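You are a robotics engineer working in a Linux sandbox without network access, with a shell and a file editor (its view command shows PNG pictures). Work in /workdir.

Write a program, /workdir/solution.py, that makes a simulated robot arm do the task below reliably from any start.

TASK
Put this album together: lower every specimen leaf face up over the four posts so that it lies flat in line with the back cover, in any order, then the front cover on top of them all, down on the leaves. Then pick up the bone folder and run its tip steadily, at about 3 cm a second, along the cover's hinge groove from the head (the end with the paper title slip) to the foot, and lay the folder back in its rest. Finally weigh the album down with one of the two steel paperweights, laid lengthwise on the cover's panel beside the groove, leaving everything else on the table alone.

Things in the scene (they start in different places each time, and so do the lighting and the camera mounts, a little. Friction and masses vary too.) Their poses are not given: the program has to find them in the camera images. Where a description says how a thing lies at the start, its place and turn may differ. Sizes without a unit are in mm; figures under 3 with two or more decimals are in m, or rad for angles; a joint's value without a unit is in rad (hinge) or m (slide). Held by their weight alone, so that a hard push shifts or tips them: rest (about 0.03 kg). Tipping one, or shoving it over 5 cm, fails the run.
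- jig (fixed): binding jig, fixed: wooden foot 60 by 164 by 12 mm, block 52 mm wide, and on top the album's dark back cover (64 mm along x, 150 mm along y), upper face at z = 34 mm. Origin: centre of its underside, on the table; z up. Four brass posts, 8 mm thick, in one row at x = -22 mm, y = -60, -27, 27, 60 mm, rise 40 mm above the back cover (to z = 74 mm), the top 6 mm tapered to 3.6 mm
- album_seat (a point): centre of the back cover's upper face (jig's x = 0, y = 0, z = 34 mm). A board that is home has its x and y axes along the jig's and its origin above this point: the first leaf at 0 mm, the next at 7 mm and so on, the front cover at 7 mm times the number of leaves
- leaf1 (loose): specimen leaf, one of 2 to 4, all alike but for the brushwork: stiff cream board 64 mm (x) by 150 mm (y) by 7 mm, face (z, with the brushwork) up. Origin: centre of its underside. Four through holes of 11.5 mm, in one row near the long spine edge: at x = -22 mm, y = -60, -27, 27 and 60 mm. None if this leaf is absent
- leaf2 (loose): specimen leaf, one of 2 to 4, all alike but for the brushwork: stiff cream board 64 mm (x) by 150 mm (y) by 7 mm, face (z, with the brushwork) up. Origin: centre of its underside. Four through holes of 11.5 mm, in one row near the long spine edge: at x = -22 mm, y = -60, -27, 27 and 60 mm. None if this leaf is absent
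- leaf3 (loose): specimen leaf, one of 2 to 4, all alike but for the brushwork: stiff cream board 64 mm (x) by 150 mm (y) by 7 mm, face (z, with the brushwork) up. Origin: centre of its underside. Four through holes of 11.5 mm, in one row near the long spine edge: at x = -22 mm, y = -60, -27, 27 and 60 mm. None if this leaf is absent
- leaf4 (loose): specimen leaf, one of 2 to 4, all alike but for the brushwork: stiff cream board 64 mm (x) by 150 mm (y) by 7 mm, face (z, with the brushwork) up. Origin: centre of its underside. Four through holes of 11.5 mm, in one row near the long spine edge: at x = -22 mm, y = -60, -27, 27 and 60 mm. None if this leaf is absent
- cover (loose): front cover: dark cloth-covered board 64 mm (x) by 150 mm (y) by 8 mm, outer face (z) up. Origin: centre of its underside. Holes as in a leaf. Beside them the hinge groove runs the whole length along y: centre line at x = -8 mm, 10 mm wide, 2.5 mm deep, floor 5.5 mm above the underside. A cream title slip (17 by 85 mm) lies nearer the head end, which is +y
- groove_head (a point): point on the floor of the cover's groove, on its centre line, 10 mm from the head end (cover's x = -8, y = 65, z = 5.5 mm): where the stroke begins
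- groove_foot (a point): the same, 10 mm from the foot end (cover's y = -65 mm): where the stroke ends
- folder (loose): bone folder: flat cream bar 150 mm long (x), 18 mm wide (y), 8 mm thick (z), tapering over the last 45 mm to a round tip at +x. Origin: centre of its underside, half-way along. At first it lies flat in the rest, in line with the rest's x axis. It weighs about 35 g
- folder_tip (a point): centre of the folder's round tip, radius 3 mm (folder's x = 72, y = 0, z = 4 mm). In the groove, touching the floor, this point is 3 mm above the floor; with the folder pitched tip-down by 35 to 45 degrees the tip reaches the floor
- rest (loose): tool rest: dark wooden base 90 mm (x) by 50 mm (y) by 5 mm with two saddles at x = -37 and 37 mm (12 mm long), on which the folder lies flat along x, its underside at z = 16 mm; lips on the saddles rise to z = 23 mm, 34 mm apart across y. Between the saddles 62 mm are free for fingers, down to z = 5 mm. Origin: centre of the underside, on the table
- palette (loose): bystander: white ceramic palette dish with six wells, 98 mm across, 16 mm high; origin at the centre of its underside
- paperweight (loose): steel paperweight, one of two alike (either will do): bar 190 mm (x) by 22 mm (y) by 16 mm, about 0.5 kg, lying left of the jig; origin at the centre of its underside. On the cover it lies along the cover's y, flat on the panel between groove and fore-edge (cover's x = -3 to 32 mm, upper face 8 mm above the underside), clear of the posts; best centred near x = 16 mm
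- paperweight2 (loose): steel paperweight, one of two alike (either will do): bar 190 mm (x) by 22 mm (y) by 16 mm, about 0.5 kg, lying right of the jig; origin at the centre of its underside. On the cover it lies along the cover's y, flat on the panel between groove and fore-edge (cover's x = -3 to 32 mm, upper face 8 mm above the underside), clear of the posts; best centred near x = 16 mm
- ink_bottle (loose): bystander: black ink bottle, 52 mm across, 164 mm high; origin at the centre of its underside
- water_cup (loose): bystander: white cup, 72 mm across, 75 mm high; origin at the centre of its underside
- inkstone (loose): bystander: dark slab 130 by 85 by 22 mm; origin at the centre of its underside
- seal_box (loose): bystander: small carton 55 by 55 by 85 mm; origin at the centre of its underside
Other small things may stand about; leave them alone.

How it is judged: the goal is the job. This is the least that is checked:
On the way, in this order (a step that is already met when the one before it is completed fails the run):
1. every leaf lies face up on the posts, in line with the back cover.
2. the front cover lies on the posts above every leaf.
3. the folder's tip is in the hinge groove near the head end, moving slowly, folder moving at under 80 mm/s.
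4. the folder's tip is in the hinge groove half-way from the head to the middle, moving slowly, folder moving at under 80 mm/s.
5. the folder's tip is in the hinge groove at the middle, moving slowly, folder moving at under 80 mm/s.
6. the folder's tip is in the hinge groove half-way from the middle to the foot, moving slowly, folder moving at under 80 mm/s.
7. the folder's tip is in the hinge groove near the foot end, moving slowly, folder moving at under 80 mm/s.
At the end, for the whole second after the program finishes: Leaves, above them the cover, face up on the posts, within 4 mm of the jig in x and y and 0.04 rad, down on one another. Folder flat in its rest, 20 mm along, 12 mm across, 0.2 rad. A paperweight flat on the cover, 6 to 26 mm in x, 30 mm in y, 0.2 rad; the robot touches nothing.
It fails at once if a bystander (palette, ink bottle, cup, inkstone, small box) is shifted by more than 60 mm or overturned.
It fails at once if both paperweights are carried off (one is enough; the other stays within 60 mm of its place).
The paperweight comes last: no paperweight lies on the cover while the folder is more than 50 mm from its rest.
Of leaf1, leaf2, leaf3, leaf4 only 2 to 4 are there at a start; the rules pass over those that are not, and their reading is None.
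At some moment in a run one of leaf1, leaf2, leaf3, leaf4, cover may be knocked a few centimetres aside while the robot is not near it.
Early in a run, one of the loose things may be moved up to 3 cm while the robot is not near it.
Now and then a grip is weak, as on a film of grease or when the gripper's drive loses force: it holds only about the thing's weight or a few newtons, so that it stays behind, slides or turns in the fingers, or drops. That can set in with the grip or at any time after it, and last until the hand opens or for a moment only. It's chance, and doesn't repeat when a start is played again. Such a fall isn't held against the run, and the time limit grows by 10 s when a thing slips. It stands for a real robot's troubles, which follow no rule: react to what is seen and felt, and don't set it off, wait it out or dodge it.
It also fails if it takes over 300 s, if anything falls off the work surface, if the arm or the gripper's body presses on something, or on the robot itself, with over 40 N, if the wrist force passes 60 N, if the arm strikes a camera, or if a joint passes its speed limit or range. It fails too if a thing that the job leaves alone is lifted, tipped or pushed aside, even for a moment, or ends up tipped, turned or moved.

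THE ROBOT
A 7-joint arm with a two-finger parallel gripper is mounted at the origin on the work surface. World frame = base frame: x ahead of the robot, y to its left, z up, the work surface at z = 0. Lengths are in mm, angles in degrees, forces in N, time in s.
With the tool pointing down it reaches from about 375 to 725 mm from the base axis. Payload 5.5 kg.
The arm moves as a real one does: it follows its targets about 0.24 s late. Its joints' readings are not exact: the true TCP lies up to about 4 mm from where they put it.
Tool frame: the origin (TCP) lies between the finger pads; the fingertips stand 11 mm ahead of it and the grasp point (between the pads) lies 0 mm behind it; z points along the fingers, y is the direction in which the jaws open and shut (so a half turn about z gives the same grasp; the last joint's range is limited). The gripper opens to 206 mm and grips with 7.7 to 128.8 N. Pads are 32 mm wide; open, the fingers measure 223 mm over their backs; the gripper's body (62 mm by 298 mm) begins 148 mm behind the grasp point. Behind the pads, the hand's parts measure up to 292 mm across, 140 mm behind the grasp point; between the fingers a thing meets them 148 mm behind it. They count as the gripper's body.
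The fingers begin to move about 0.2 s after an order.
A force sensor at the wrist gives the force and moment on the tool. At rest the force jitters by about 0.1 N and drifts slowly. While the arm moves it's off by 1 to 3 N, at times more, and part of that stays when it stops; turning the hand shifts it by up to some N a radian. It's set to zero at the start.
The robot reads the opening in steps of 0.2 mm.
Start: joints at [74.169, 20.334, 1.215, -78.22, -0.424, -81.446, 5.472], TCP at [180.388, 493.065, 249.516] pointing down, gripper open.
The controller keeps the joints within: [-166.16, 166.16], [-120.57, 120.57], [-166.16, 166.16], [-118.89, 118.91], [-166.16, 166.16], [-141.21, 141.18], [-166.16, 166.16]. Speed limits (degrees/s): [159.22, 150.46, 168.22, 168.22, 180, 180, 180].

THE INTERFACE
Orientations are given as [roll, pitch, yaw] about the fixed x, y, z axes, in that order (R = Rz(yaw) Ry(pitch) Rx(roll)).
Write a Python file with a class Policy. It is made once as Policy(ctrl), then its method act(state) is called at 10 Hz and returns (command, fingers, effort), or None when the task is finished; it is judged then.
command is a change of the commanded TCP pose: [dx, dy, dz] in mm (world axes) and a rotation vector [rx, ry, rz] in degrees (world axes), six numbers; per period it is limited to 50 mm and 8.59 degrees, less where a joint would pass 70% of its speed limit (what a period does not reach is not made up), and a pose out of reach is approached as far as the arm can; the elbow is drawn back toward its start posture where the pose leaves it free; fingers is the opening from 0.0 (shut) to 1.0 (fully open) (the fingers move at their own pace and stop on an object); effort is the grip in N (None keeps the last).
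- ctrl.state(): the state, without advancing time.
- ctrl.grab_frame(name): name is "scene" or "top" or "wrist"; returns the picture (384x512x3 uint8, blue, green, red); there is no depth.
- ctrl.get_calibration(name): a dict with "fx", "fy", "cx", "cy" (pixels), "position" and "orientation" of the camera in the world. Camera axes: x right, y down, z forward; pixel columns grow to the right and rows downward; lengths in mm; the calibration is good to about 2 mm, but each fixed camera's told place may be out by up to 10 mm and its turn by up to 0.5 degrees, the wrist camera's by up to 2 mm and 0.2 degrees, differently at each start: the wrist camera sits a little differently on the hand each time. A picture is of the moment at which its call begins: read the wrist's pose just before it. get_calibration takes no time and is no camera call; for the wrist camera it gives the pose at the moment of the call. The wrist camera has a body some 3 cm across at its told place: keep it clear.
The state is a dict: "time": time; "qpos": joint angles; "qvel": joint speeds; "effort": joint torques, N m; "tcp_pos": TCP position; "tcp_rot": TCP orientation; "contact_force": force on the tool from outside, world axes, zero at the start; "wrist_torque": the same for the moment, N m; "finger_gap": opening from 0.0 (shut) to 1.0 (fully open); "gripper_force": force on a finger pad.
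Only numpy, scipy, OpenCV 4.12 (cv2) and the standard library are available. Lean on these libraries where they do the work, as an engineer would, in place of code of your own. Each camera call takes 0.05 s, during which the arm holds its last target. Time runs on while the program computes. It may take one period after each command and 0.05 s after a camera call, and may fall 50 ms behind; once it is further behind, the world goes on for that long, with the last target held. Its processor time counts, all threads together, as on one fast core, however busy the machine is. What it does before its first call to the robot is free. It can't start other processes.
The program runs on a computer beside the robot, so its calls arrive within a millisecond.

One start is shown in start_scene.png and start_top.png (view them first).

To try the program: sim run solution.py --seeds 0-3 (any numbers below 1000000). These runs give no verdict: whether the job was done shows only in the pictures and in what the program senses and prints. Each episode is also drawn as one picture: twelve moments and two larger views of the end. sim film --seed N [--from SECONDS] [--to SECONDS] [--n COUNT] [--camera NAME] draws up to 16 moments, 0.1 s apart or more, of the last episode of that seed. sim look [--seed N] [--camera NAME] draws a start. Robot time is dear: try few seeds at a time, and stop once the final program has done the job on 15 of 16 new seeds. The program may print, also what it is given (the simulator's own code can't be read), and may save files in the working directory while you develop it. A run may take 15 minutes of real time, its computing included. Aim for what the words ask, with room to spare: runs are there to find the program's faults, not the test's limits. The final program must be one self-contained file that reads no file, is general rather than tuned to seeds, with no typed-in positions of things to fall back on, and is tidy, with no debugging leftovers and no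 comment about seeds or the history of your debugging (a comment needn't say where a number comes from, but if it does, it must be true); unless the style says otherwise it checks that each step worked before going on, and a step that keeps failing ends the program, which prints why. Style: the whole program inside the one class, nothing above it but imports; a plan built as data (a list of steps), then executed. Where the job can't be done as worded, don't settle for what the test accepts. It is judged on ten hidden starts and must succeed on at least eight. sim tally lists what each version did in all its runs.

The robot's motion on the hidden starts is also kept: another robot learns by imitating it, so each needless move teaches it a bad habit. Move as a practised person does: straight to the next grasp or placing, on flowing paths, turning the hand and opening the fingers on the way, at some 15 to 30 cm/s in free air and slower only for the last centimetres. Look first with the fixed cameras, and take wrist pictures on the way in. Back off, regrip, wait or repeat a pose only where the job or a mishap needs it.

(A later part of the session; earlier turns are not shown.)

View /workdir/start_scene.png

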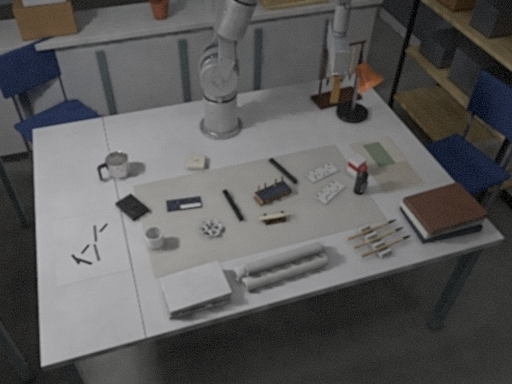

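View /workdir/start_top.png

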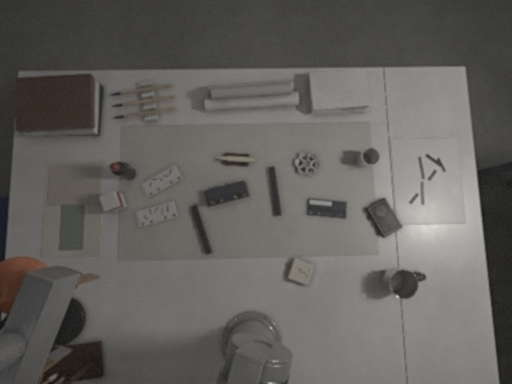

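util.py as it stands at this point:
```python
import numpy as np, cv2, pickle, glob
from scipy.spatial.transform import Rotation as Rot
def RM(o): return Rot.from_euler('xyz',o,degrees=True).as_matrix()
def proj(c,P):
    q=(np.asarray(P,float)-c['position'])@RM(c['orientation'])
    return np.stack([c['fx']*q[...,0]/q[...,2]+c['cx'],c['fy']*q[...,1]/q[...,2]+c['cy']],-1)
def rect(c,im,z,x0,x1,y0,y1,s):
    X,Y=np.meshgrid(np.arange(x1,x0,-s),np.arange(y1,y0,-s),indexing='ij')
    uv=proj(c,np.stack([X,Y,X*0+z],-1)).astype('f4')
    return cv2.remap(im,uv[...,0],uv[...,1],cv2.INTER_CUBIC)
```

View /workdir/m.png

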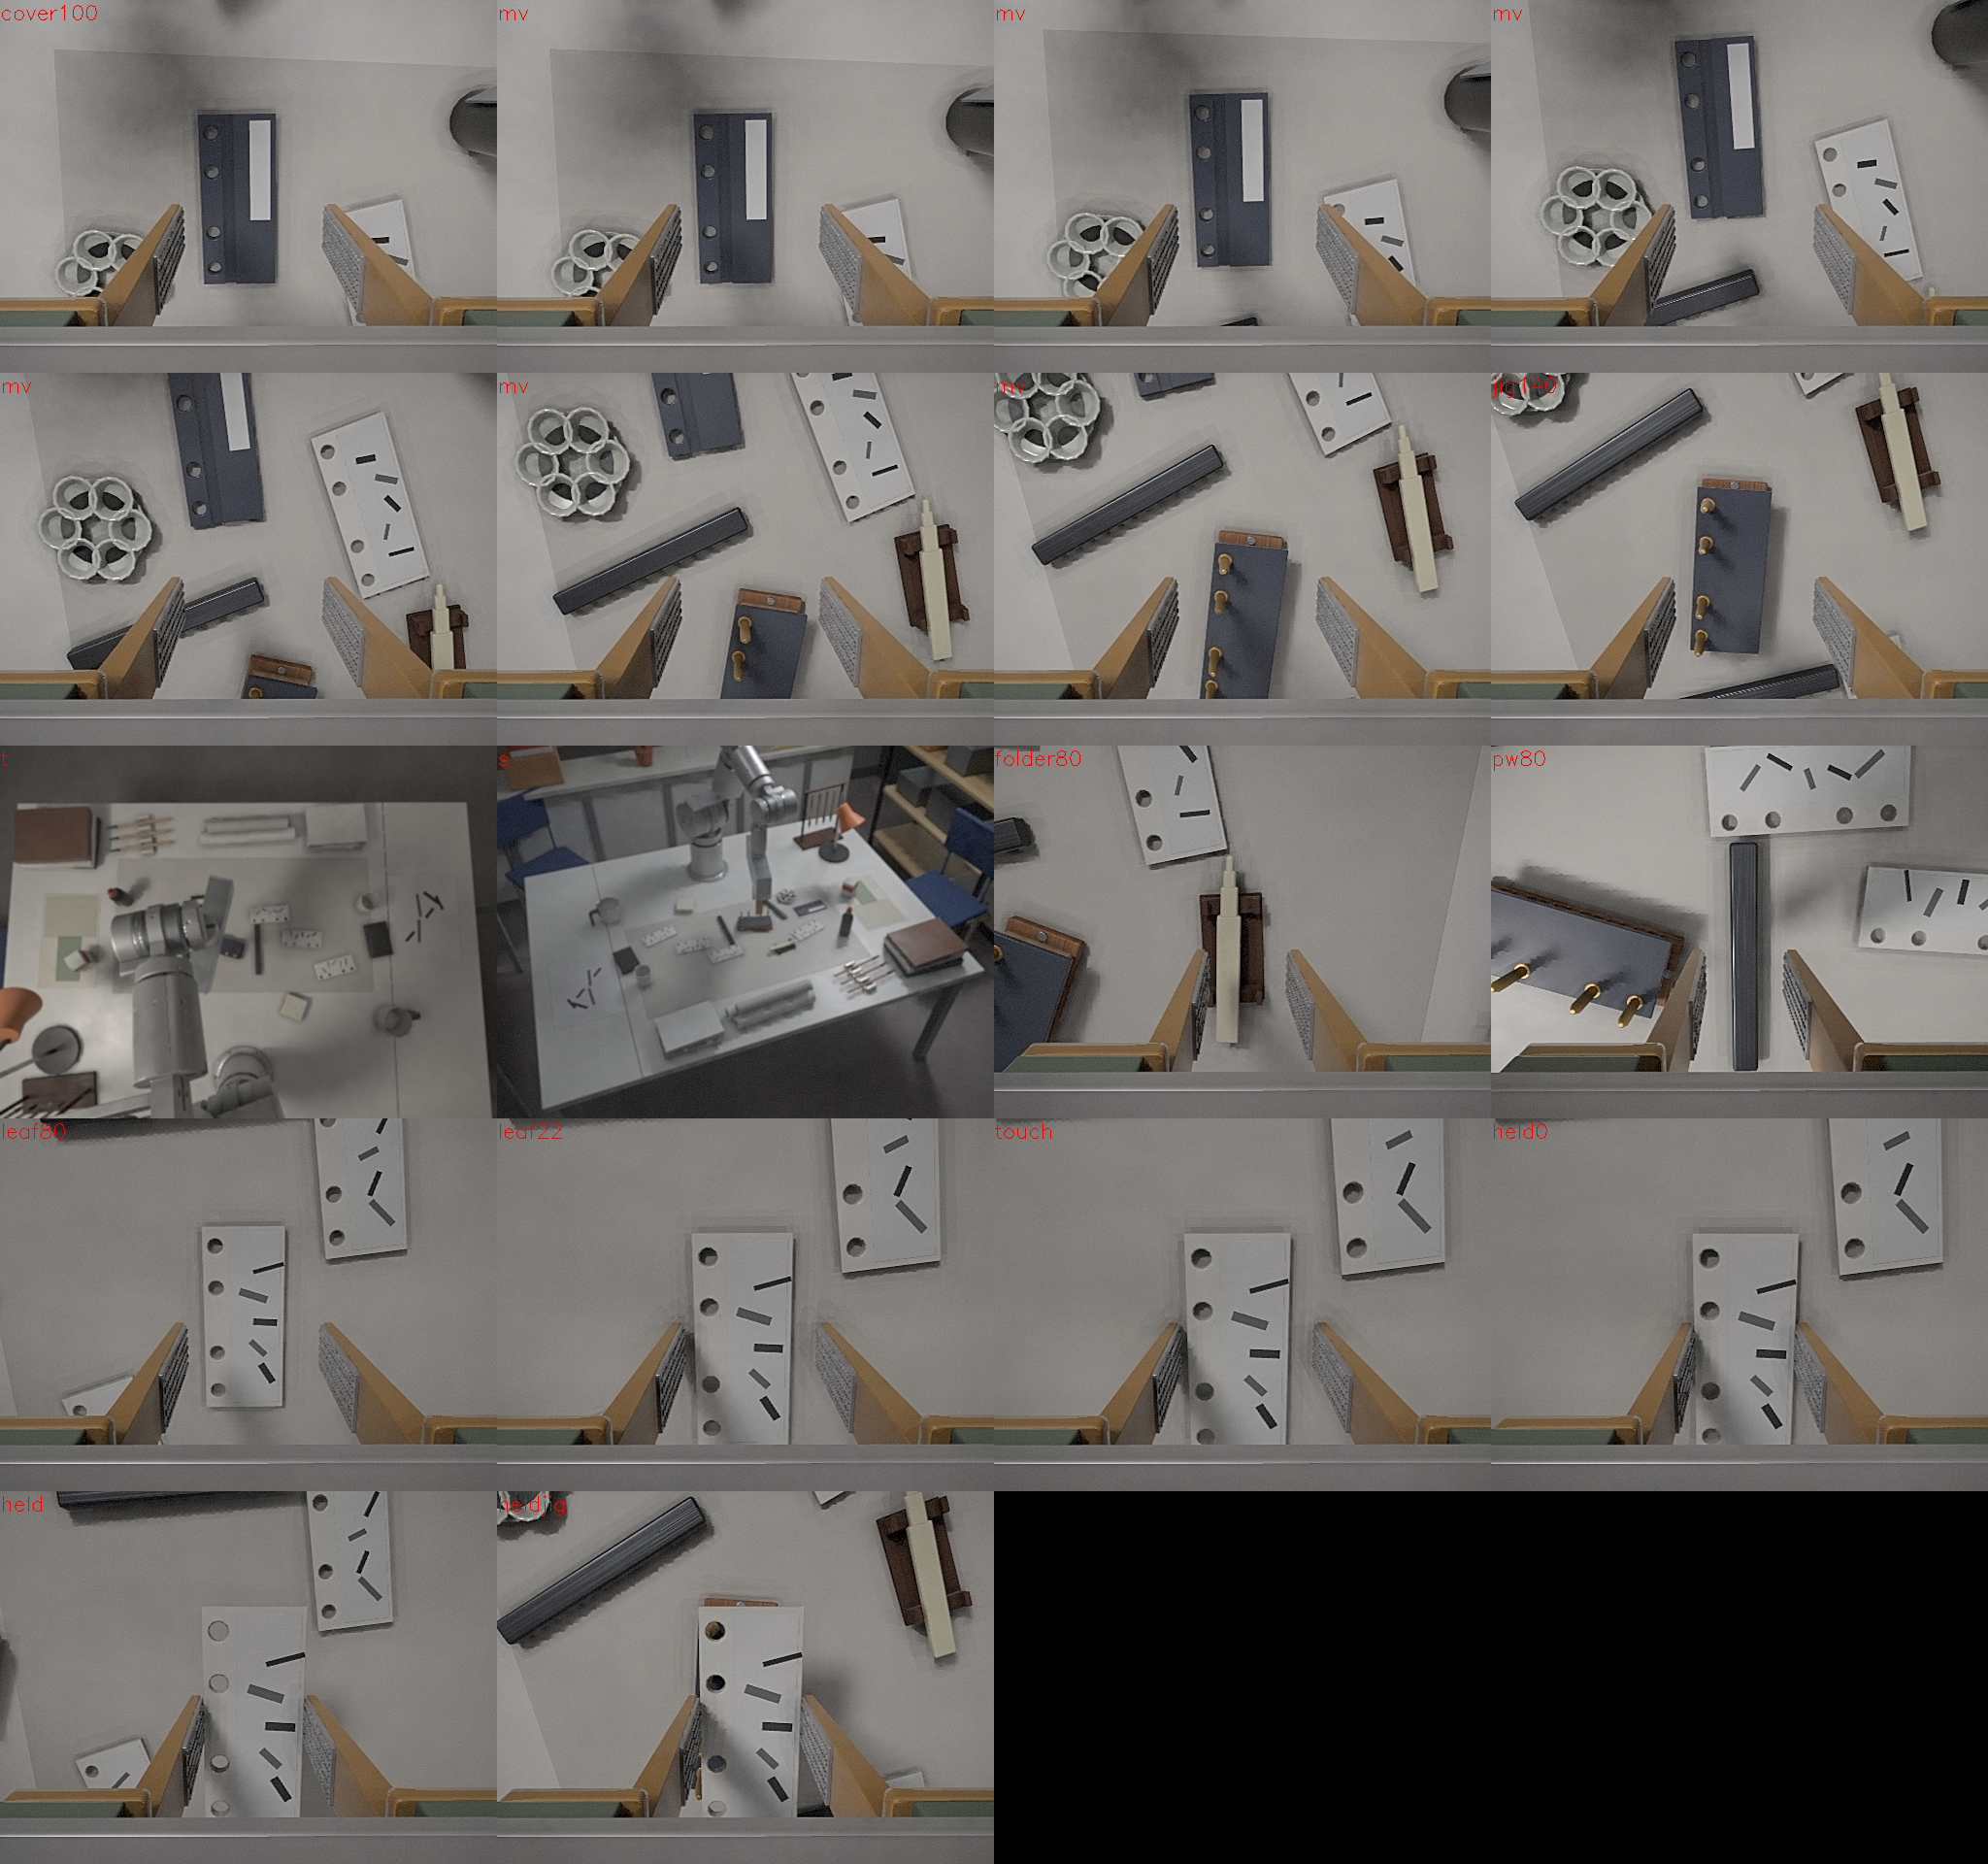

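```bash
cd /workdir; python3 -c "
from util import *
log,pics=pickle.load(open('d/probe2.pkl','rb'))
P={t:(st,c,im) for t,st,c,im in pics}
def cr(t,x0,y0,w=160,h=240): return cv2.resize(np.clip(P[t][2][y0:y0+h,x0:x0+w]*1.3,0,255).astype('uint8'),None,fx=4,fy=4,interpolation=cv2.INTER_CUBIC)
a=np.hstack([cr('cover100',160,90),cr('jig140',160,90),cr('folder80',170,90)])
b=np.hstack([cr('leaf22',130,100),cr('held',190,100),cr('pw80',190,95)])
cv2.imwrite('m.png',np.vstack([a,b]))
"
```

View /workdir/m.png

View /workdir/pics/film_2_0.png

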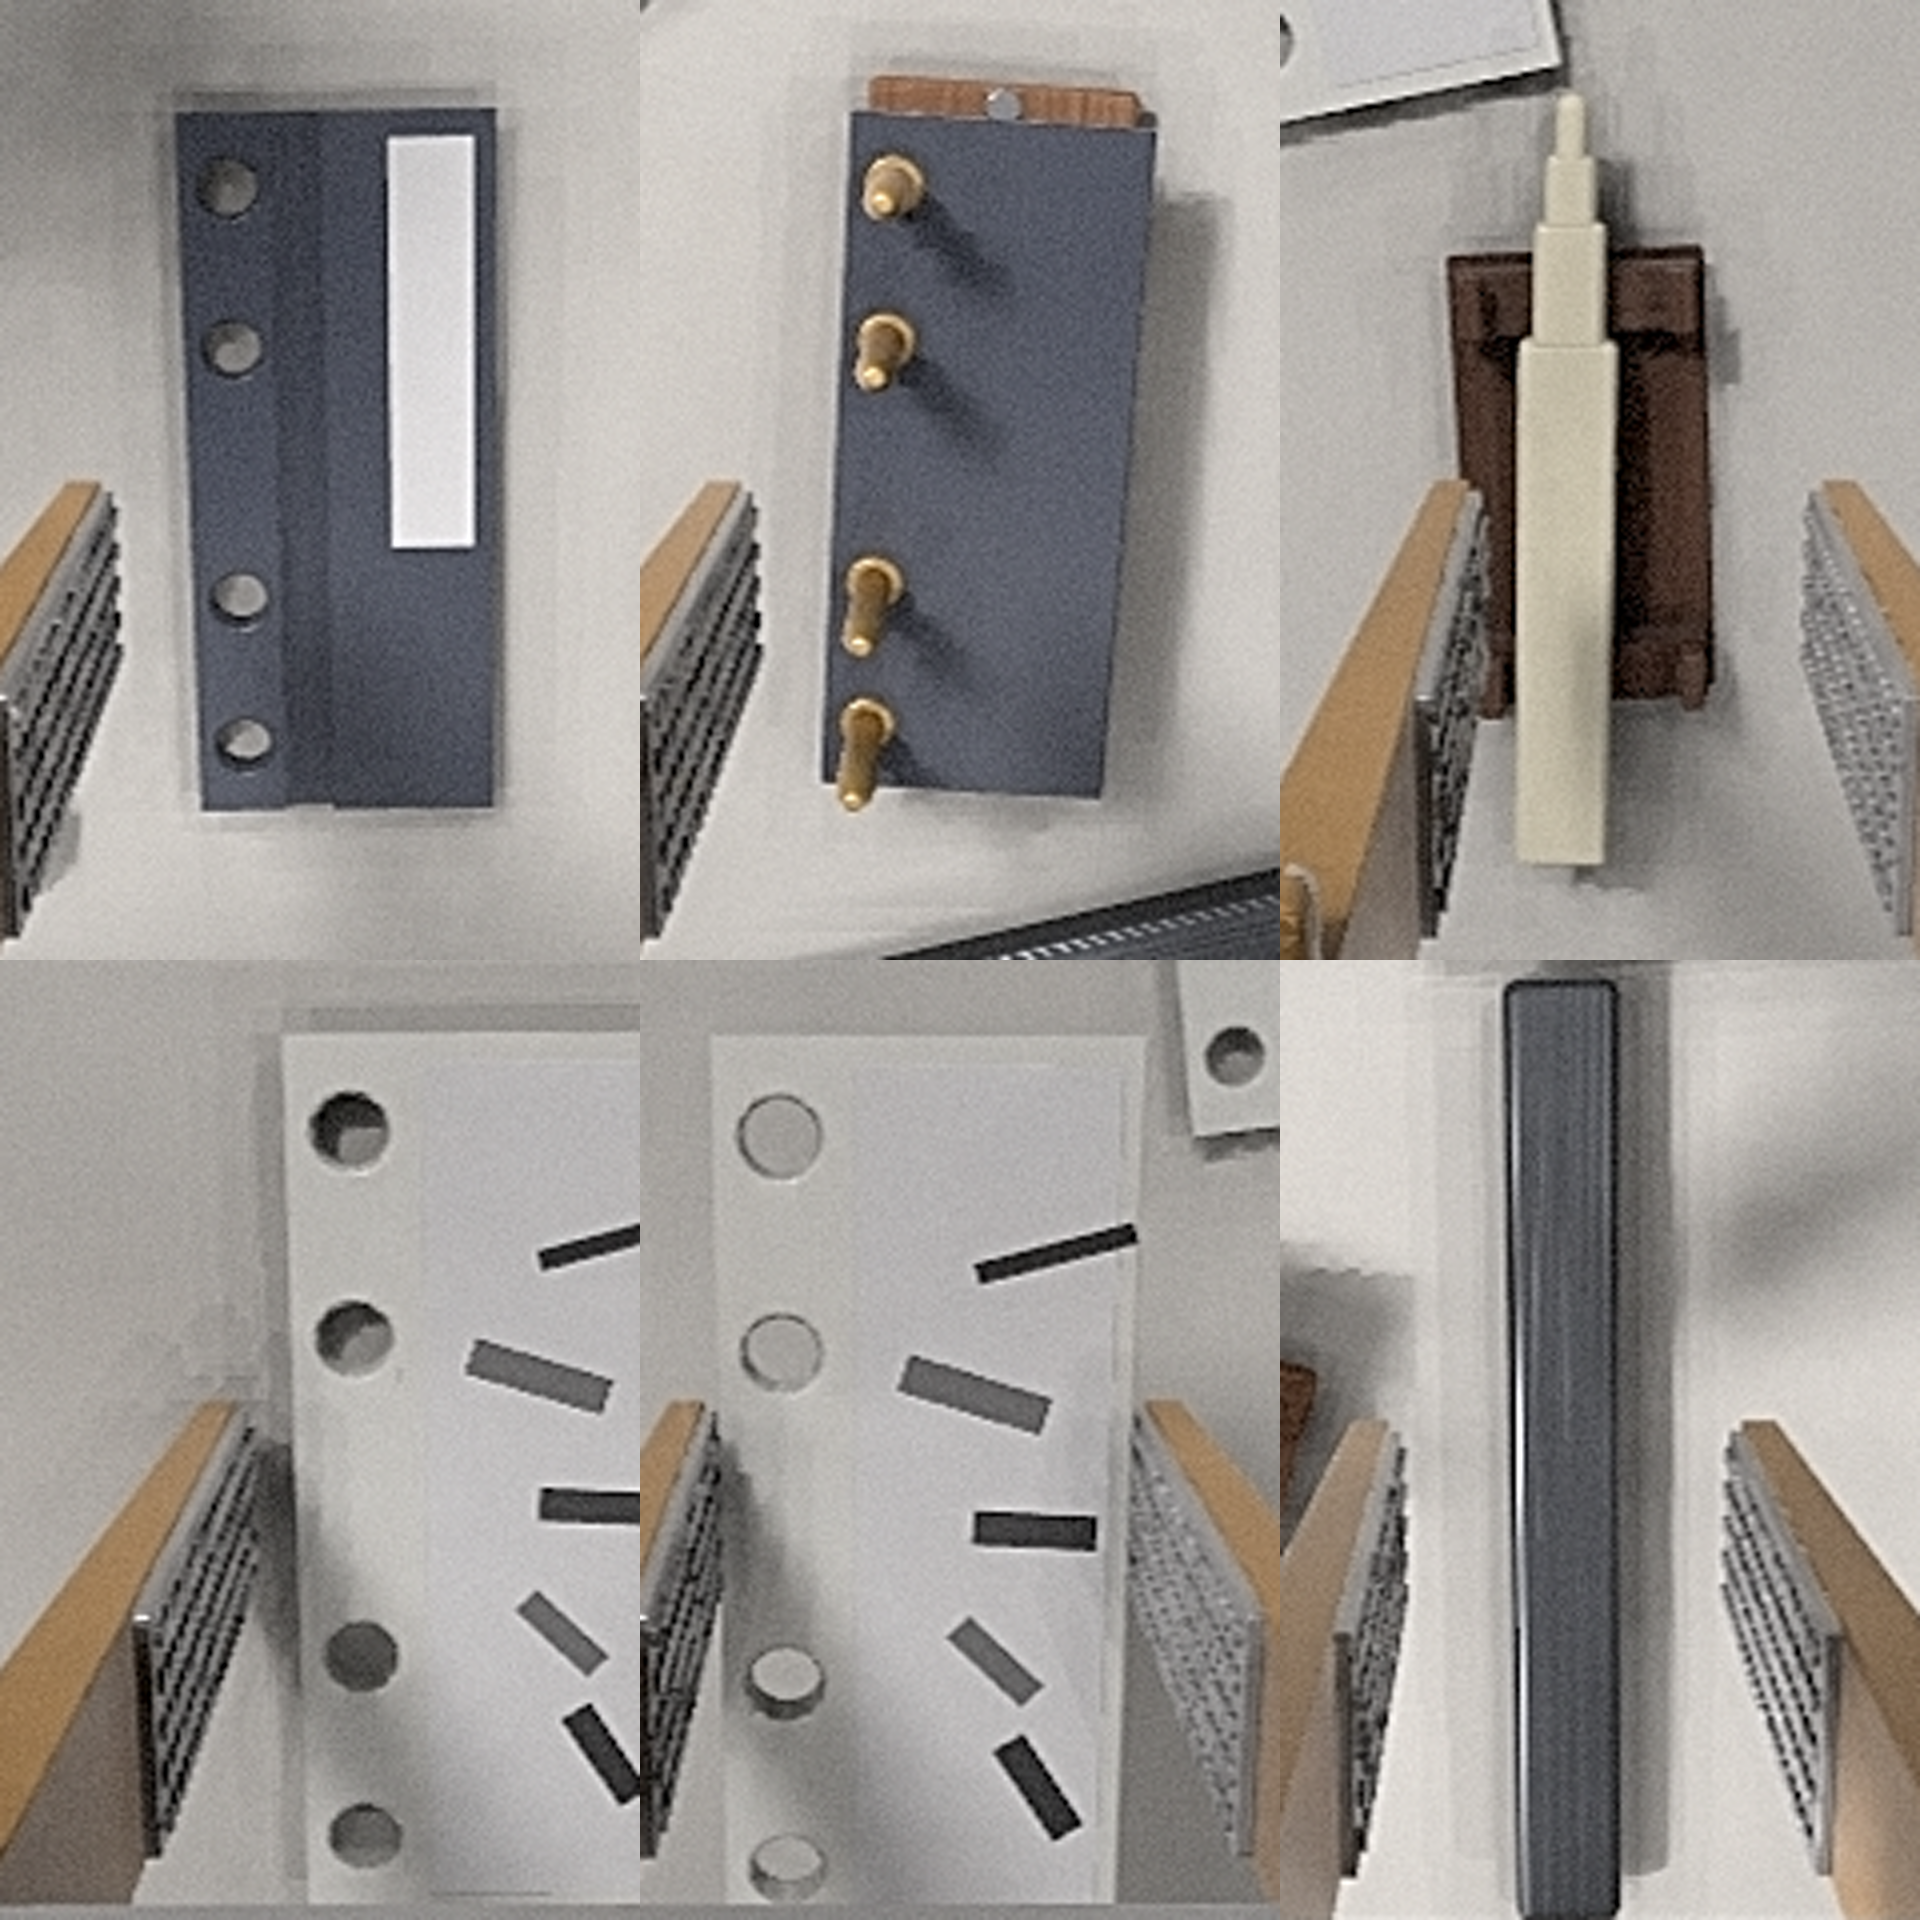

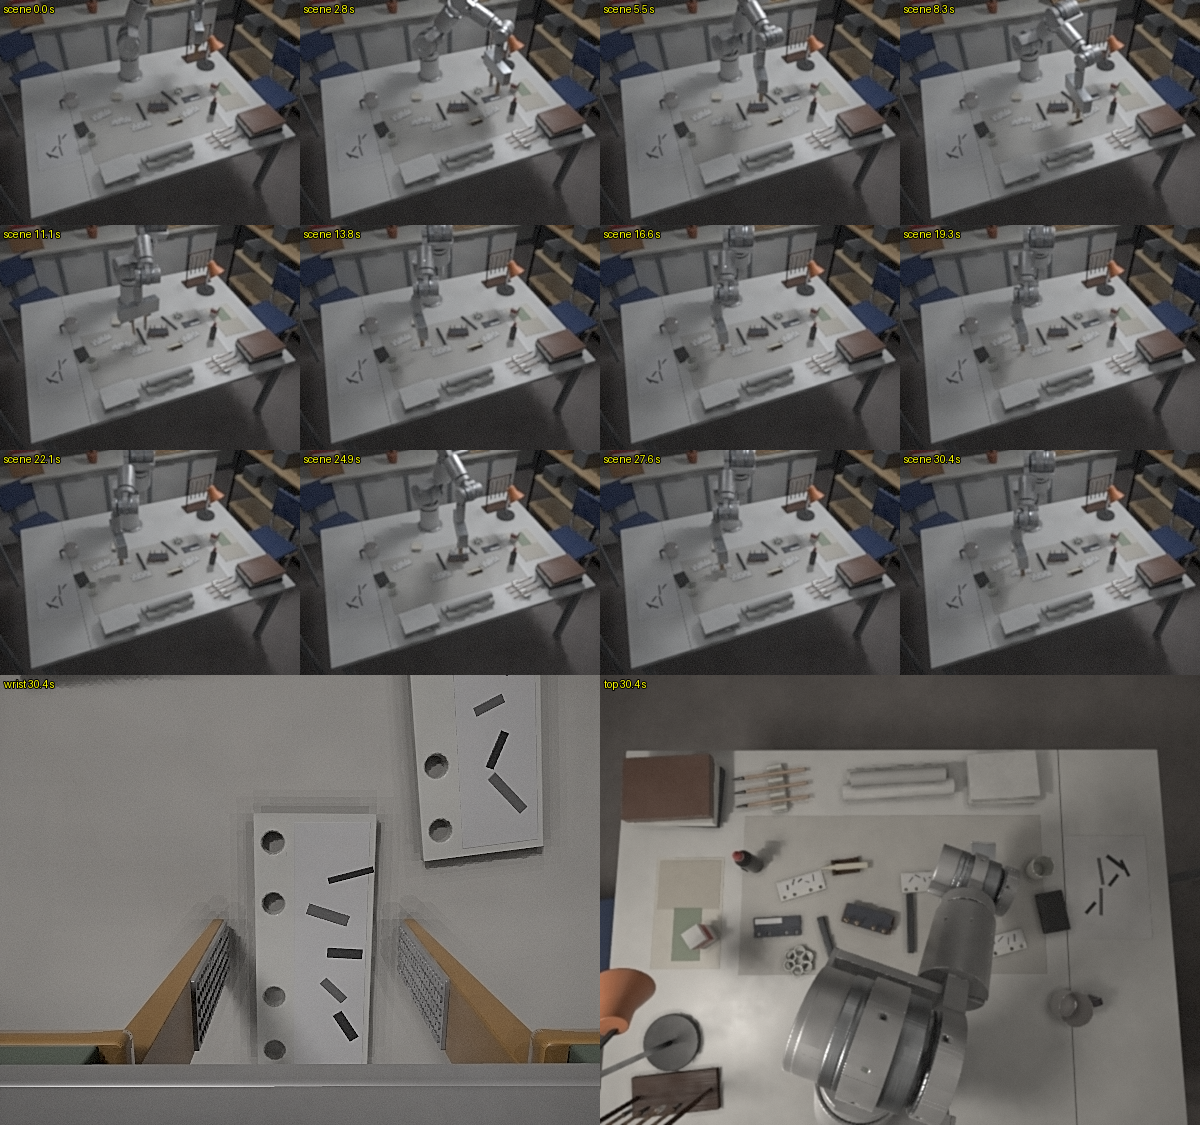

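```bash
cd /workdir; cat > t1.py <<'E'
from util import *
np.set_printoptions(precision=2,suppress=True,linewidth=200)
log,pics=pickle.load(open('d/probe2.pkl','rb'))
d=pickle.load(open(glob.glob('d/p1*.pkl')[0],'rb'))
P={t:(st,c,im) for t,st,c,im in pics}; P['start']=(d['st'],)+d['wrist']
out=[]
for t in['start','cover100','leaf80','held','pw80']:
    st,c,im=P[t]; R=RM(st['tcp_rot']); g=st['finger_gap']*206
    for s in(1,-1):
        Z,Y=np.meshgrid(np.arange(-70,20,.125),np.arange(-5,20,.125),indexing='ij')
        W=np.stack([Z*0+16,s*(Y+g/2),Z],-1)@R.T+st['tcp_pos']
        uv=proj(c,W).astype('f4'); r=cv2.remap(im,uv[...,0],uv[...,1],cv2.INTER_CUBIC)
        for z in range(-60,20,10): cv2.line(r,(0,(z+70)*8),(10,(z+70)*8),(0,255,0))
        cv2.line(r,(0,81*8),(200,81*8),(0,0,255))
        for y in (0,5,10,15): cv2.line(r,((y+5)*8,0),((y+5)*8,720),(0,255,0))
        out.append(r)
o2=[]
for t,z,cx,cy in[('cover100',8,462,372),('jig140',34,485,82),('folder80',24,655,155),('folder80',5,655,155)]:
    st,c,im=P[t]; r=rect(c,im,z,cx-50,cx+50,cy-100,cy+100,.2)
    for k in range(0,1000,50): cv2.line(r,(k,0),(k,12),(0,0,255)); cv2.line(r,(0,k),(12,k),(0,0,255))
    o2.append(r)
cv2.imwrite('m.png',np.vstack([np.hstack(out),np.hstack(o2[:2]),np.hstack(o2[2:])]))
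E
python3 t1.py
```

View /workdir/m.png

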